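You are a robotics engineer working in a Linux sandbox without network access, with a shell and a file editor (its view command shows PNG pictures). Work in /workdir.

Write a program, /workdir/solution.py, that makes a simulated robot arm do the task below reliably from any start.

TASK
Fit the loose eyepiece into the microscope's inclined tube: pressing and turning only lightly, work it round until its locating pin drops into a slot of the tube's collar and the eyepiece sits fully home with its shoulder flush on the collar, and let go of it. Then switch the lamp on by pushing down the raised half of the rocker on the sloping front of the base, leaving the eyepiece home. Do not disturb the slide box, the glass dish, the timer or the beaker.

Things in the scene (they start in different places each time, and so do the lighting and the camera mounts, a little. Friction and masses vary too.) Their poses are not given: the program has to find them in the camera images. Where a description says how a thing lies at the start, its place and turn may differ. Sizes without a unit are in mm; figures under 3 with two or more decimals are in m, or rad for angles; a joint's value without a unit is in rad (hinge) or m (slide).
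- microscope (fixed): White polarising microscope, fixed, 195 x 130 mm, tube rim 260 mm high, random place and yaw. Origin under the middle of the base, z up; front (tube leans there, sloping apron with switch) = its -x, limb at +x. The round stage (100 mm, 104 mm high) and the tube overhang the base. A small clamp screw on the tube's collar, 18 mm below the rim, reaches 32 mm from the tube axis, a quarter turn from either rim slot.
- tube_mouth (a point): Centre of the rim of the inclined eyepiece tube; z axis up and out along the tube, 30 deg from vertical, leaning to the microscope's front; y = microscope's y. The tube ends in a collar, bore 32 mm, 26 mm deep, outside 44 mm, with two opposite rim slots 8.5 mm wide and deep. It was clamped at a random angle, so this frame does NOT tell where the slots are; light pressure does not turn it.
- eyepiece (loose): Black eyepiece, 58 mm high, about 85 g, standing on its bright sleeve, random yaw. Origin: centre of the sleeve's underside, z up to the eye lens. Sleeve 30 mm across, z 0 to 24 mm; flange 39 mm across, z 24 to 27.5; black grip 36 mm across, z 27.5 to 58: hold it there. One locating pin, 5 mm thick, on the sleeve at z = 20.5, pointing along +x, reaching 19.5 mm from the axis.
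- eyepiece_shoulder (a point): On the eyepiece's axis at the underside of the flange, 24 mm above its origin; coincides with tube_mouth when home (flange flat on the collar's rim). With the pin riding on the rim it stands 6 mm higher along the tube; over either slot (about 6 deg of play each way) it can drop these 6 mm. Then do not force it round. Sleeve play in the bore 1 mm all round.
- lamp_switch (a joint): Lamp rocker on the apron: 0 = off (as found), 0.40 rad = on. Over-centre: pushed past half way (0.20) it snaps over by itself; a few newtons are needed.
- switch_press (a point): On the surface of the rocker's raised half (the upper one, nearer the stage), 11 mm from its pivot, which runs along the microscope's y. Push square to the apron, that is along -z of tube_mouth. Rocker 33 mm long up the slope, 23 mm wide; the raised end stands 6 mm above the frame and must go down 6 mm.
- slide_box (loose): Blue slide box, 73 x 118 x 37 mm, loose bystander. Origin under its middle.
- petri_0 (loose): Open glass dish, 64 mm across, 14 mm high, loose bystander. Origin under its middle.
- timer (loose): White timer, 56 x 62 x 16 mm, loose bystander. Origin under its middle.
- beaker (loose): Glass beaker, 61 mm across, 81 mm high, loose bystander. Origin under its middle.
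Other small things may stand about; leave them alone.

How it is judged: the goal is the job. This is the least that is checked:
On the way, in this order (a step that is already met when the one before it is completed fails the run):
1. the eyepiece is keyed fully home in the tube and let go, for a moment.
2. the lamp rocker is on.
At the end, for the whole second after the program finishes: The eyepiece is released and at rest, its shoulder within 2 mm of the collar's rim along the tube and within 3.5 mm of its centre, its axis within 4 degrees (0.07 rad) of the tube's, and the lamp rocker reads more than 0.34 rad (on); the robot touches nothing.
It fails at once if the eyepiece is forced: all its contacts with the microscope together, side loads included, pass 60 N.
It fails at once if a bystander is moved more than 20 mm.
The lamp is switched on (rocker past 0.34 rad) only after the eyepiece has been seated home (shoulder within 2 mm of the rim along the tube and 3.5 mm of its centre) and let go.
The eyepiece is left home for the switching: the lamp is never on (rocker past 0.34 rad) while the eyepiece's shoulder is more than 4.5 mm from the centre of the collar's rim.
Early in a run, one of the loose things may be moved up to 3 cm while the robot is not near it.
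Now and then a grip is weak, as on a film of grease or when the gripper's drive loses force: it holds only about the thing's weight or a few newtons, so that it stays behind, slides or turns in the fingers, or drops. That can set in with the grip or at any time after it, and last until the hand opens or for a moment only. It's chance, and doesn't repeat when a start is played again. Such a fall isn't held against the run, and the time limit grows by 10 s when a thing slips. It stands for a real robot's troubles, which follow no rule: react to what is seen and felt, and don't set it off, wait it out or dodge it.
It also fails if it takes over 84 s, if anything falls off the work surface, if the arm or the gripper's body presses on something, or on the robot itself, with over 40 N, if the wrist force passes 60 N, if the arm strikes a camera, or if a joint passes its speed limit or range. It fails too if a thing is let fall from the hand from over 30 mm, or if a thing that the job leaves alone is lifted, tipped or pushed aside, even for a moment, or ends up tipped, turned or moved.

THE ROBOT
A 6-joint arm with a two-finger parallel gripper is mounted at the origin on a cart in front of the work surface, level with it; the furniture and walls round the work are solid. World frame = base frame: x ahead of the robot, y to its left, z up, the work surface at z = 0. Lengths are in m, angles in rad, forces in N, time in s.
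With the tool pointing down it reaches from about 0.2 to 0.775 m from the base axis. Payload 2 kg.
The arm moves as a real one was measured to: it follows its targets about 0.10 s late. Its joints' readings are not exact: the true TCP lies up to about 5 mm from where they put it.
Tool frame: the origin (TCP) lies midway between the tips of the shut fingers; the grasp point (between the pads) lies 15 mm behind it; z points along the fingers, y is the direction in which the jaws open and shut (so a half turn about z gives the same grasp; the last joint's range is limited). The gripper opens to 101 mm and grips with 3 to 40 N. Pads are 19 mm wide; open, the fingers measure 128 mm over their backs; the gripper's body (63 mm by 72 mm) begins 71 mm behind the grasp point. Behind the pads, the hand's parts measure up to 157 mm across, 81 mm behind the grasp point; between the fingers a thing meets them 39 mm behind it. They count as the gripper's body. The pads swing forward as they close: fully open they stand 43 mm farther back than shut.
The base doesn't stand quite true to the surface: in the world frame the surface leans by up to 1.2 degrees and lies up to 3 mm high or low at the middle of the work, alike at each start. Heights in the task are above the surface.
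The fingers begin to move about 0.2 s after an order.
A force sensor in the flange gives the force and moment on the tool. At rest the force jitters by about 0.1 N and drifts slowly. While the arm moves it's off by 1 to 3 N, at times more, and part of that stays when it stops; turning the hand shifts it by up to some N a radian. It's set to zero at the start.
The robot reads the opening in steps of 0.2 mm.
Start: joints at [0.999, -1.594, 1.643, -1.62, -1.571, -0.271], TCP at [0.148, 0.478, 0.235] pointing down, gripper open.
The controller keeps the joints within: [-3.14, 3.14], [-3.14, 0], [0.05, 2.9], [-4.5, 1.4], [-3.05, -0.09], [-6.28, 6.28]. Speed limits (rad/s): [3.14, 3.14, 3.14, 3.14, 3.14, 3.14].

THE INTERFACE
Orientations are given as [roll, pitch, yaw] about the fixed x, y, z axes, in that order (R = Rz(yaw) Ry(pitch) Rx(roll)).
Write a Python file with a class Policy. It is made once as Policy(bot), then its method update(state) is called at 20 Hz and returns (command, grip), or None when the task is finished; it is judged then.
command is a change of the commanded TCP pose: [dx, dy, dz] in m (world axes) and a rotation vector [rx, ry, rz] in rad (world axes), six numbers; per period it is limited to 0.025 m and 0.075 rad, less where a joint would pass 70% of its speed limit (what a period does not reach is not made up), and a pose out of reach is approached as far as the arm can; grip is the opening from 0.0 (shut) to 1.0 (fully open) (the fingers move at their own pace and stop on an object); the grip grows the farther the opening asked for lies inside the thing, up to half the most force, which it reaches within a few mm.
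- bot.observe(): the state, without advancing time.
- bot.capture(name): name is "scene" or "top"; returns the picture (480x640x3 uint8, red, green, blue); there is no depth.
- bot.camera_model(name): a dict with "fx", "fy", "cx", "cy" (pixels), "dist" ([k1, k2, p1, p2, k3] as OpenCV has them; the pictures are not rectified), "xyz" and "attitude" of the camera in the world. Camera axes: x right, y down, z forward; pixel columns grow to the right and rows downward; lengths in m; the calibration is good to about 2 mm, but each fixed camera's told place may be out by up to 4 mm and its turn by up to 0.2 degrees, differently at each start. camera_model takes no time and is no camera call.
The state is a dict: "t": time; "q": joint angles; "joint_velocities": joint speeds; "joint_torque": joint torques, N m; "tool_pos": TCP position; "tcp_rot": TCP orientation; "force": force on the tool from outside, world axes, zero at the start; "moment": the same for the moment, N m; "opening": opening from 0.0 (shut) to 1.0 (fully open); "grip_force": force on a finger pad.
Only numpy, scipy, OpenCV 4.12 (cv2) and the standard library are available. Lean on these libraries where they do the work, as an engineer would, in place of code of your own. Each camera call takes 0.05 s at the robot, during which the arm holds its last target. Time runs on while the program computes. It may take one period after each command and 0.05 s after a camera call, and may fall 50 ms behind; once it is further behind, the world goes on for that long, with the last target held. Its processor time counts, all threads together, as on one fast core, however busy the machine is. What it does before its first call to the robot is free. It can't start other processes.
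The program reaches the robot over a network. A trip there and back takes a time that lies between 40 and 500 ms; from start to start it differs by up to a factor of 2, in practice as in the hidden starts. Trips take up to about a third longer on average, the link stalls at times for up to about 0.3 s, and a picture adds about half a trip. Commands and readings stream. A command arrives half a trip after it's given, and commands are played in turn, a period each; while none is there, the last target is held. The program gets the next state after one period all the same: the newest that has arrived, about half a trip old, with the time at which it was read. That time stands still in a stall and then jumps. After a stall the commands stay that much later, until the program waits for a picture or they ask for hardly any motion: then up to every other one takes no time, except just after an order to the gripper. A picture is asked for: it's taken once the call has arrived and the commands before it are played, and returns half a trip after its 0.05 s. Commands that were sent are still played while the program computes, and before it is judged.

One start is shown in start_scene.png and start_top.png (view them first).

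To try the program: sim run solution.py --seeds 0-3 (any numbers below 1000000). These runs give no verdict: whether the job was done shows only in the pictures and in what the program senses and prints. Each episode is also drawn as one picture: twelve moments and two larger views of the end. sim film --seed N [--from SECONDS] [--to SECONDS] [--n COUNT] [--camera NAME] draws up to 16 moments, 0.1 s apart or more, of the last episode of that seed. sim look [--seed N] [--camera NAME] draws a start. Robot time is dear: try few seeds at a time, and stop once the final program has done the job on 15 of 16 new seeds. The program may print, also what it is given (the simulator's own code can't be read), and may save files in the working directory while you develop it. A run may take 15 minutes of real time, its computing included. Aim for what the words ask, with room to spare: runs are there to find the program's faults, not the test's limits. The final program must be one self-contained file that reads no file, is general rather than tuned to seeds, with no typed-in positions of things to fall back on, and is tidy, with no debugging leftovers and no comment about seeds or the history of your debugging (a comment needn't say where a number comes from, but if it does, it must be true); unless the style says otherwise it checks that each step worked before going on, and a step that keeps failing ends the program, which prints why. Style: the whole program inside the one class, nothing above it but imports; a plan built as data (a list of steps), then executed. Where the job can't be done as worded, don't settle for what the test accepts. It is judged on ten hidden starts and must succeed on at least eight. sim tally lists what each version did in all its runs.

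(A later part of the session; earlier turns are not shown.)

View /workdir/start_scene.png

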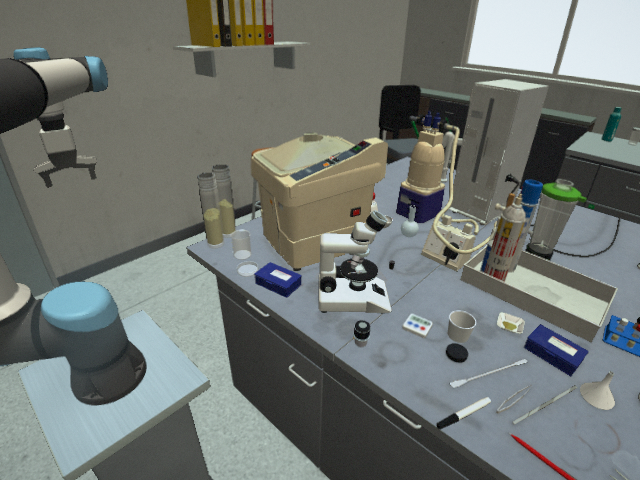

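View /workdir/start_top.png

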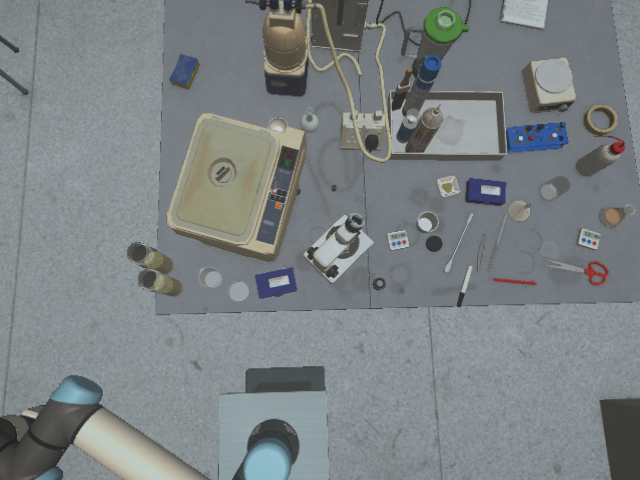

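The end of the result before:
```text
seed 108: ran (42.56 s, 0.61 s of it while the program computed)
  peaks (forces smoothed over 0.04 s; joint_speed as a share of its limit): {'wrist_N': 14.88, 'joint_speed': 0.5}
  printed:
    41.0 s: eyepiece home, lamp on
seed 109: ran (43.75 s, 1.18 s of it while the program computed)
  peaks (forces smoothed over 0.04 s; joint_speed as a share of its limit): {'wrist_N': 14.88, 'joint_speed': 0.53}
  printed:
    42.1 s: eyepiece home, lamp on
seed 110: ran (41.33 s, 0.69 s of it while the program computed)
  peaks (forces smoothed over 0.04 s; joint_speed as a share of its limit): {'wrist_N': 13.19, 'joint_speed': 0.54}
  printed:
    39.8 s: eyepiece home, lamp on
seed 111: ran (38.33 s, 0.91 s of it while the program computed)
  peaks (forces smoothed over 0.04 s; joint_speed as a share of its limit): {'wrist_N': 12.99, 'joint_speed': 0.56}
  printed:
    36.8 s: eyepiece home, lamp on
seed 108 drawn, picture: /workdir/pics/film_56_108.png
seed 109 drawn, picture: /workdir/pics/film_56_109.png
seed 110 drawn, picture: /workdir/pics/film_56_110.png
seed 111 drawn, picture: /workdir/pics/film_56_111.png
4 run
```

```bash
cd /workdir && sim run solution.py --seeds 112-115; sim tally | tail -4
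```

```text
seed 112: ran (40.82 s, 0.52 s of it while the program computed)
  peaks (forces smoothed over 0.04 s; joint_speed as a share of its limit): {'wrist_N': 16.27, 'joint_speed': 0.54}
  printed:
    39.2 s: eyepiece home, lamp on
seed 113: ran (47.63 s, 0.74 s of it while the program computed)
  peaks (forces smoothed over 0.04 s; joint_speed as a share of its limit): {'wrist_N': 14.57, 'joint_speed': 0.5}
  printed:
    46.0 s: eyepiece home, lamp on
seed 114: ran (61.03 s, 0.88 s of it while the program computed)
  peaks (forces smoothed over 0.04 s; joint_speed as a share of its limit): {'wrist_N': 13.69, 'joint_speed': 0.56}
  printed:
    20.4 s, pick: the eyepiece slipped out of the fingers
    59.4 s: eyepiece home, lamp on
seed 115: ran (43.09 s, 0.77 s of it while the program computed)
  peaks (forces smoothed over 0.04 s; joint_speed as a share of its limit): {'wrist_N': 13.64, 'joint_speed': 0.53}
  printed:
    41.4 s: eyepiece home, lamp on
seed 112 drawn, picture: /workdir/pics/film_60_112.png
seed 113 drawn, picture: /workdir/pics/film_60_113.png
seed 114 drawn, picture: /workdir/pics/film_60_114.png
seed 115 drawn, picture: /workdir/pics/film_60_115.png
4 run
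version 13, dev/run.py: 2 runs, on seeds 19-20; peak wrist force 17 N, highest fall 0 mm, largest shift of a thing to be left alone 0 mm
version 14, dev/run.py: 1 runs, on seeds 18; peak wrist force 15 N, highest fall 3 mm, largest shift of a thing to be left alone 2 mm
version 15, solution.py as it stands: 16 runs, on seeds 100-115; peak wrist force 28 N, highest fall 0 mm, largest shift of a thing to be left alone 0 mm
version 16, dev/run.py: 1 runs, on seeds 102; peak wrist force 16 N, highest fall 0 mm, largest shift of a thing to be left alone 0 mm
```

```bash
cd /workdir && ls pics | grep -E "_1[01][0-9]\.png" ; python3 - <<'E'
import cv2, glob, numpy as np
tiles=[]
for s in range(100,116):
    f=sorted(glob.glob(f'pics/film_*_{s}.png'), key=lambda p:int(p.split('_')[1]))[0]
    im=cv2.imread(f)
    c=im[675+150:675+310, 600+230:600+410]
    c=cv2.resize(c,None,fx=2.2,fy=2.2,interpolation=cv2.INTER_CUBIC)
    cv2.putText(c,str(s),(5,22),0,0.8,(0,255,255),2)
    tiles.append(c)
cv2.imwrite('pics/ends.png',np.vstack([np.hstack(tiles[i:i+4]) for i in range(0,16,4)]))
E
md5sum solution.py; python3 -m pyflakes solution.py 2>&1 | head; grep -n -i -E "seed|debug|open\(['\"]|pickle" solution.py
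```

View /workdir/pics/ends.png

```text
film_47_100.png
film_47_101.png
film_47_102.png
film_47_103.png
film_48_102.png
film_52_104.png
film_52_105.png
film_52_106.png
film_52_107.png
film_56_108.png
film_56_109.png
film_56_110.png
film_56_111.png
film_60_112.png
film_60_113.png
film_60_114.png
film_60_115.png
d466040a508c1de098d429cea56ef591  solution.py
```

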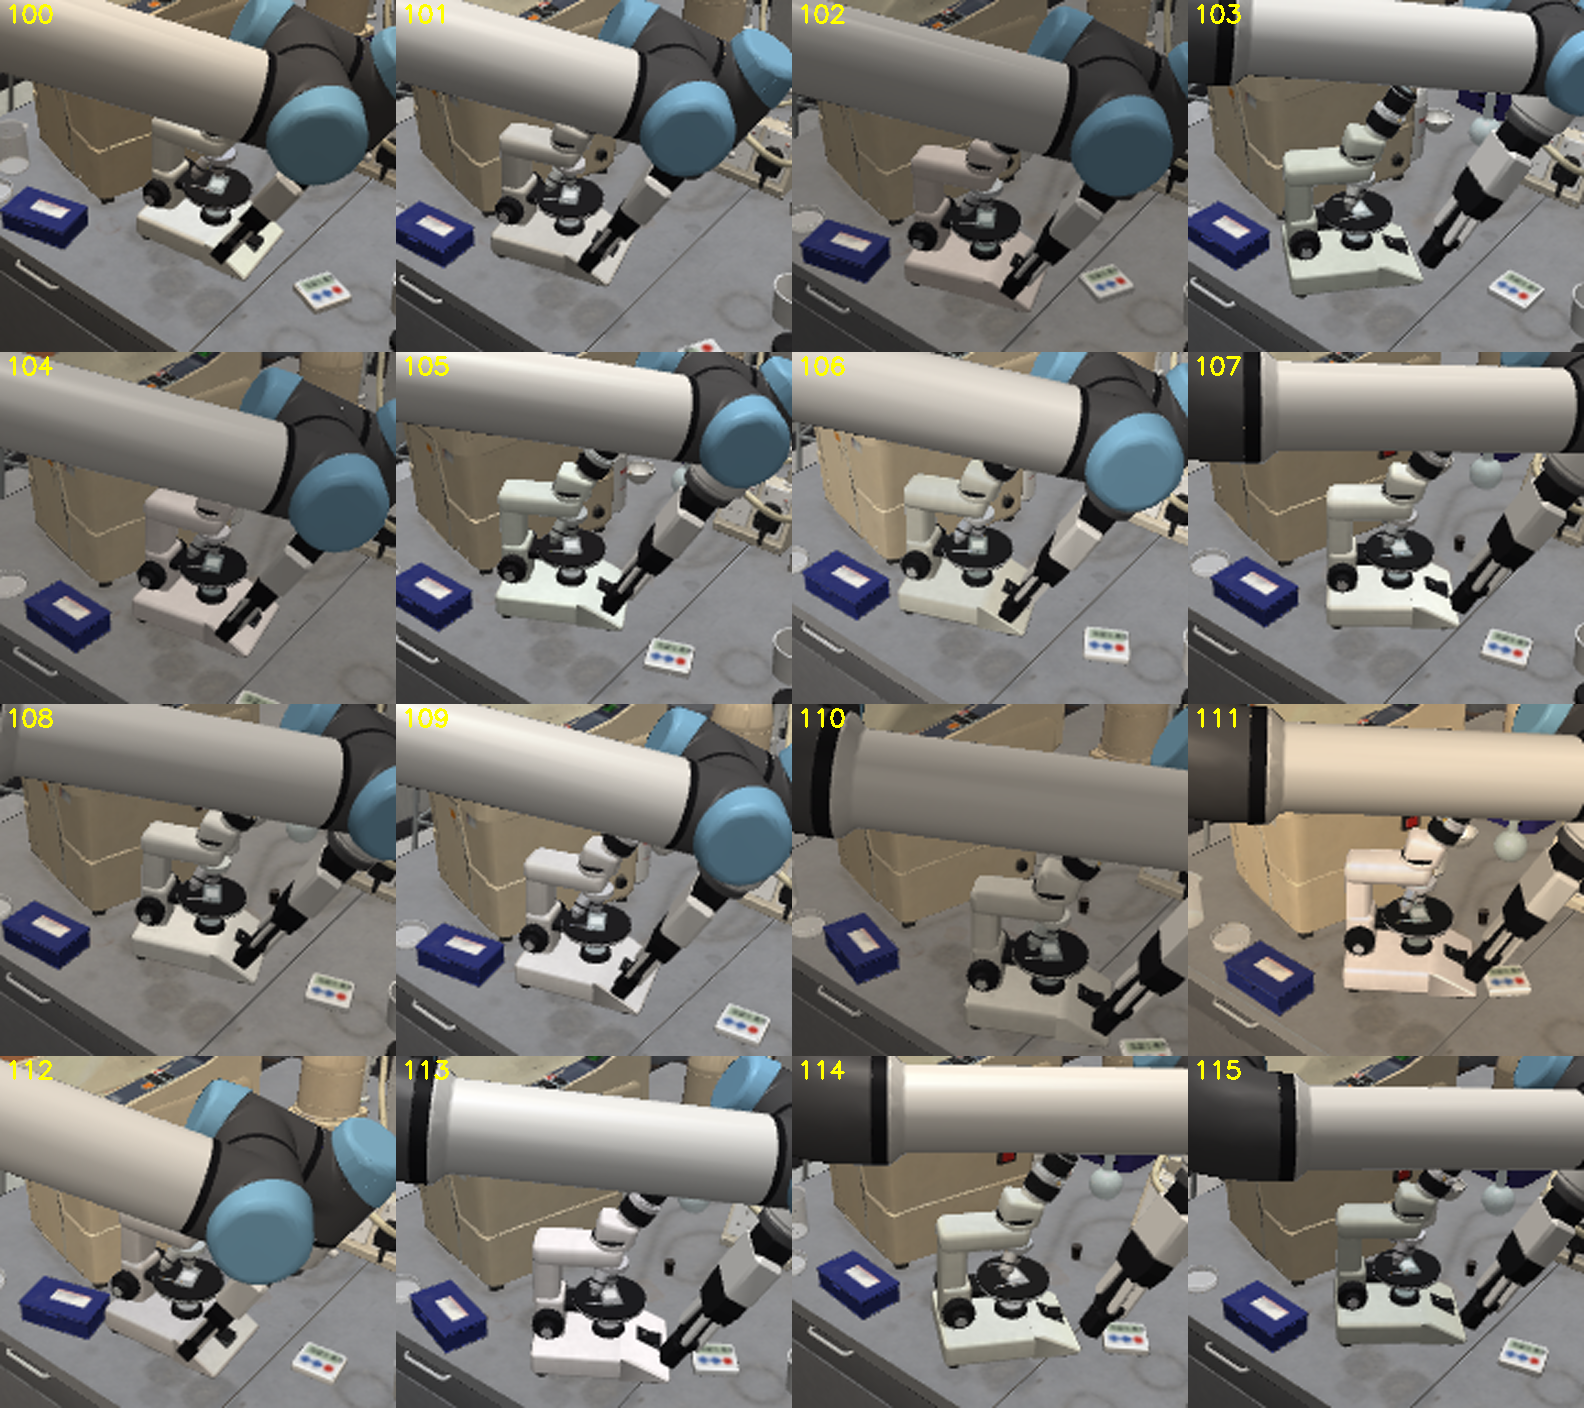

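```bash
cd /workdir && python3 - <<'E'
import cv2, glob, numpy as np
tiles=[]
for s in range(100,116):
    f=sorted(glob.glob(f'pics/film_*_{s}.png'), key=lambda p:int(p.split('_')[1]))[0]
    im=cv2.imread(f)
    c=im[675+150:675+270, 270:405]
    c=cv2.resize(c,None,fx=2.9,fy=2.9,interpolation=cv2.INTER_CUBIC)
    cv2.putText(c,str(s),(5,22),0,0.8,(0,255,255),2)
    tiles.append(c)
cv2.imwrite('pics/ends_top.png',np.vstack([np.hstack(tiles[i:i+4]) for i in range(0,16,4)]))
E
```

View /workdir/pics/ends_top.png

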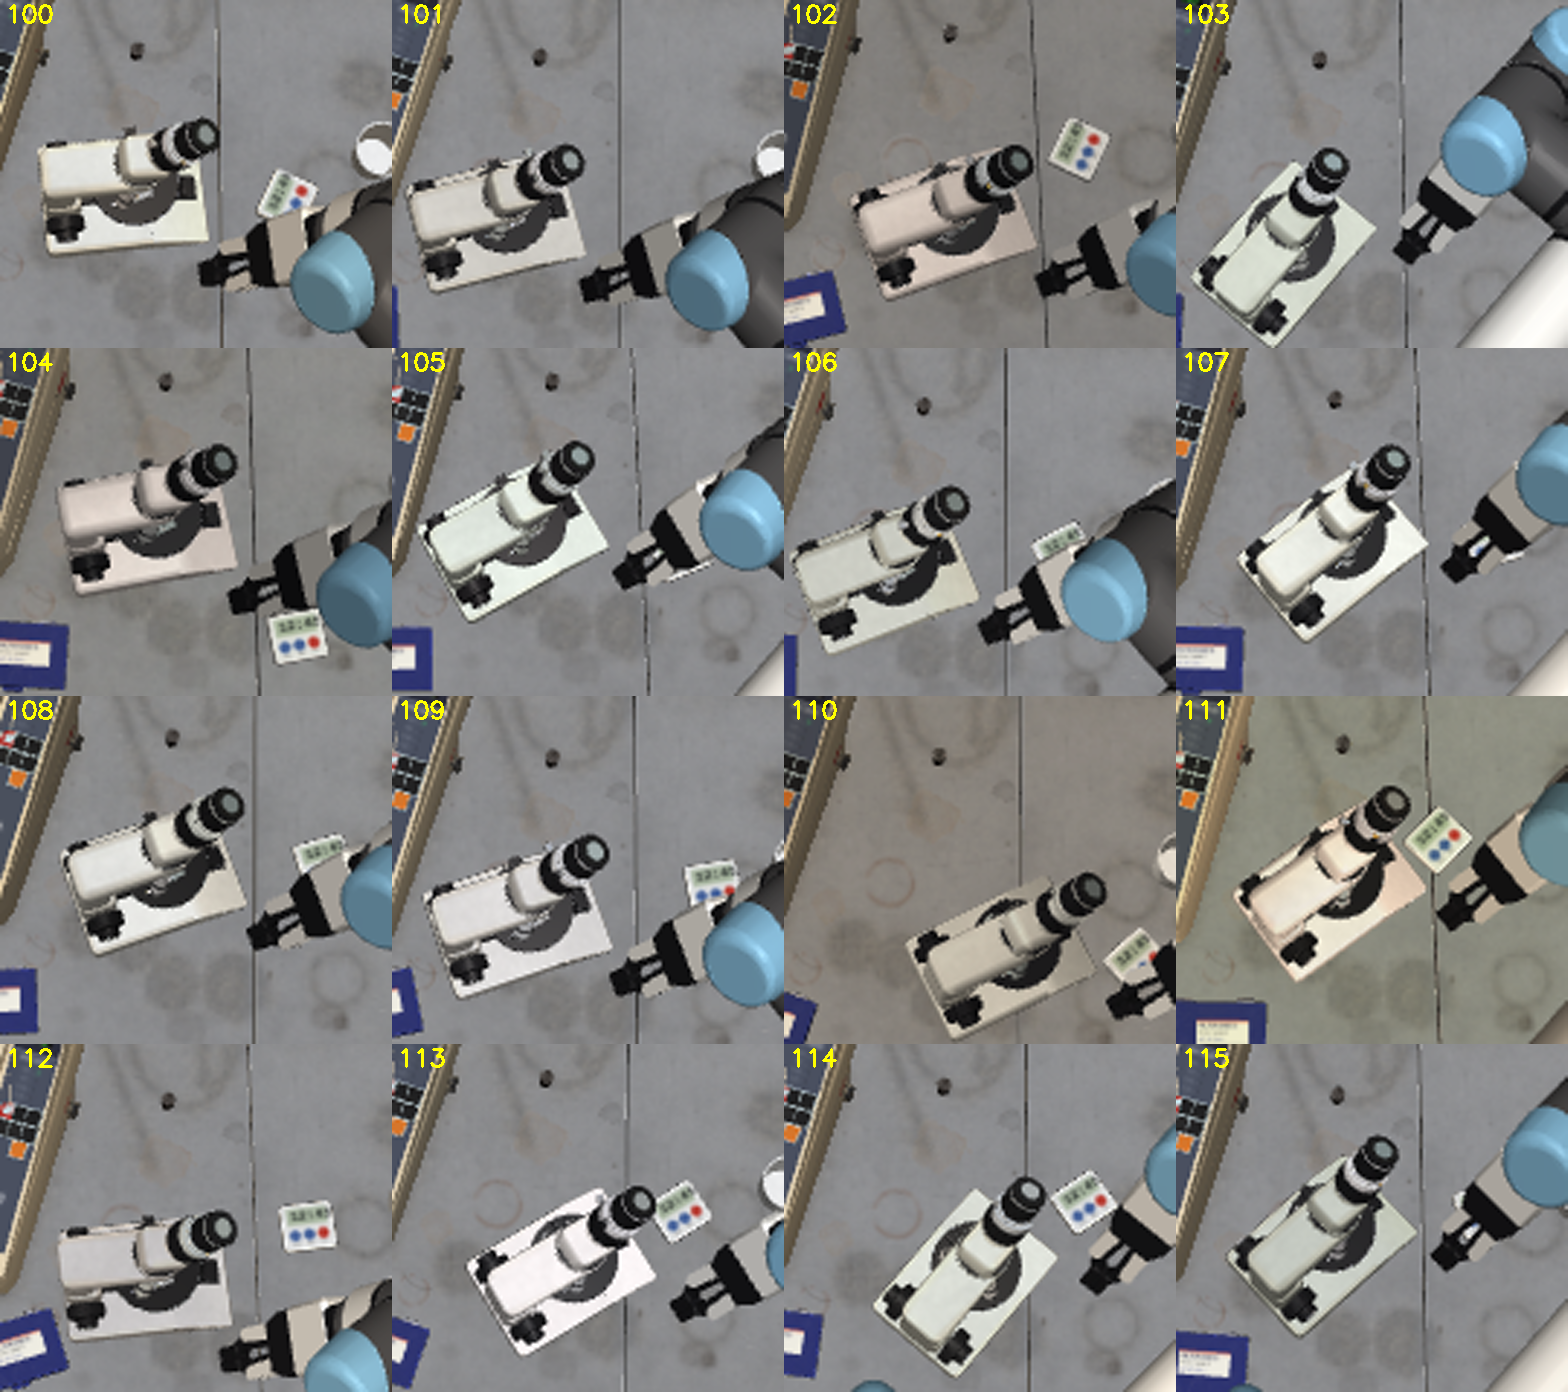

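```bash
cd /workdir && for s in 10 11 12 18; do sim film --seed $s --n 16 --camera top; done; cat dev/topple.txt | head -40
```

```text
picture: /workdir/pics/part_2_10.png
picture: /workdir/pics/part_3_11.png
picture: /workdir/pics/part_4_12.png
picture: /workdir/pics/part_5_18.png
    def carry(s):
        if not hasattr(s,'did'):
            s.did=1; rng=np.random.default_rng(int(s.cameras['top']['xyz'][0]*1e3))
            hd=s.lean_heading()+rng.uniform(-1.2,1.2); h=s.heading(hd)
            spot=np.array([.5,-.40,0])+np.r_[rng.uniform(-.02,.02,2),0]
            E=s.pose(s.turn(np.cross(s.Z,h),.62)@s.picked_at[:3,:3],spot+.012*s.Z)
            yield from s.move(s.moved(E@s.hold,.03*s.Z),E@s.hold); s.holding=False
            s.grip=1.0; yield from s.wait(.5)
            yield from s.move(s.moved(s.target,.15*s.Z),settle=False)
            raise s.Setback('toppled','find again')
        yield from super().carry()
```

```bash
cd /workdir && python3 - <<'E'
import cv2, numpy as np
for f in ['part_2_10','part_3_11','part_4_12','part_5_18']:
    print(f, cv2.imread(f'pics/{f}.png').shape)
rows=[]
for f in ['part_2_10','part_3_11','part_4_12','part_5_18']:
    im=cv2.imread(f'pics/{f}.png'); h,w=im.shape[0]//4, im.shape[1]//4
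    t=[im[(k//4)*h:(k//4+1)*h,(k%4)*w:(k%4+1)*w] for k in (0,6,12,15)]
    rows.append(np.hstack([cv2.resize(x[int(.25*h):int(.68*h),int(.4*w):int(.85*w)],(400,287),interpolation=cv2.INTER_CUBIC) for x in t]))
cv2.imwrite('pics/shift.png',np.vstack(rows))
E
```

View /workdir/pics/shift.png

```text
part_2_10 (900, 1200, 3)
part_3_11 (900, 1200, 3)
part_4_12 (900, 1200, 3)
part_5_18 (900, 1200, 3)
```

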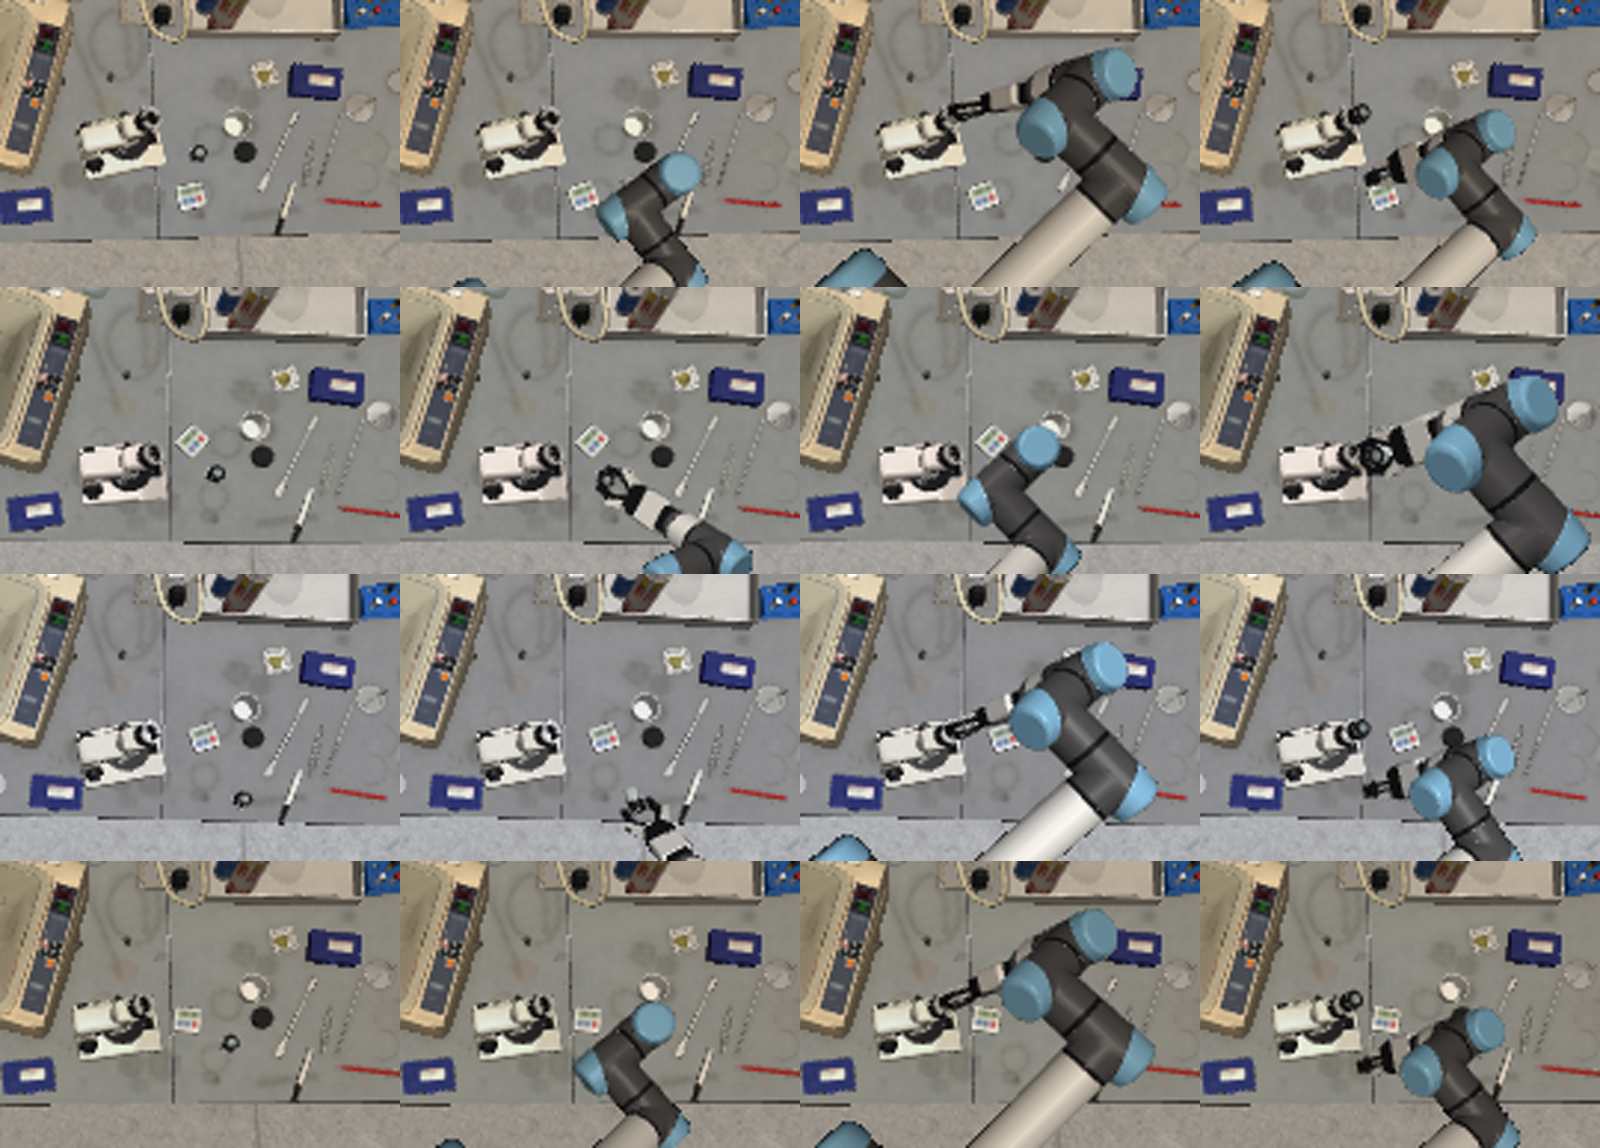

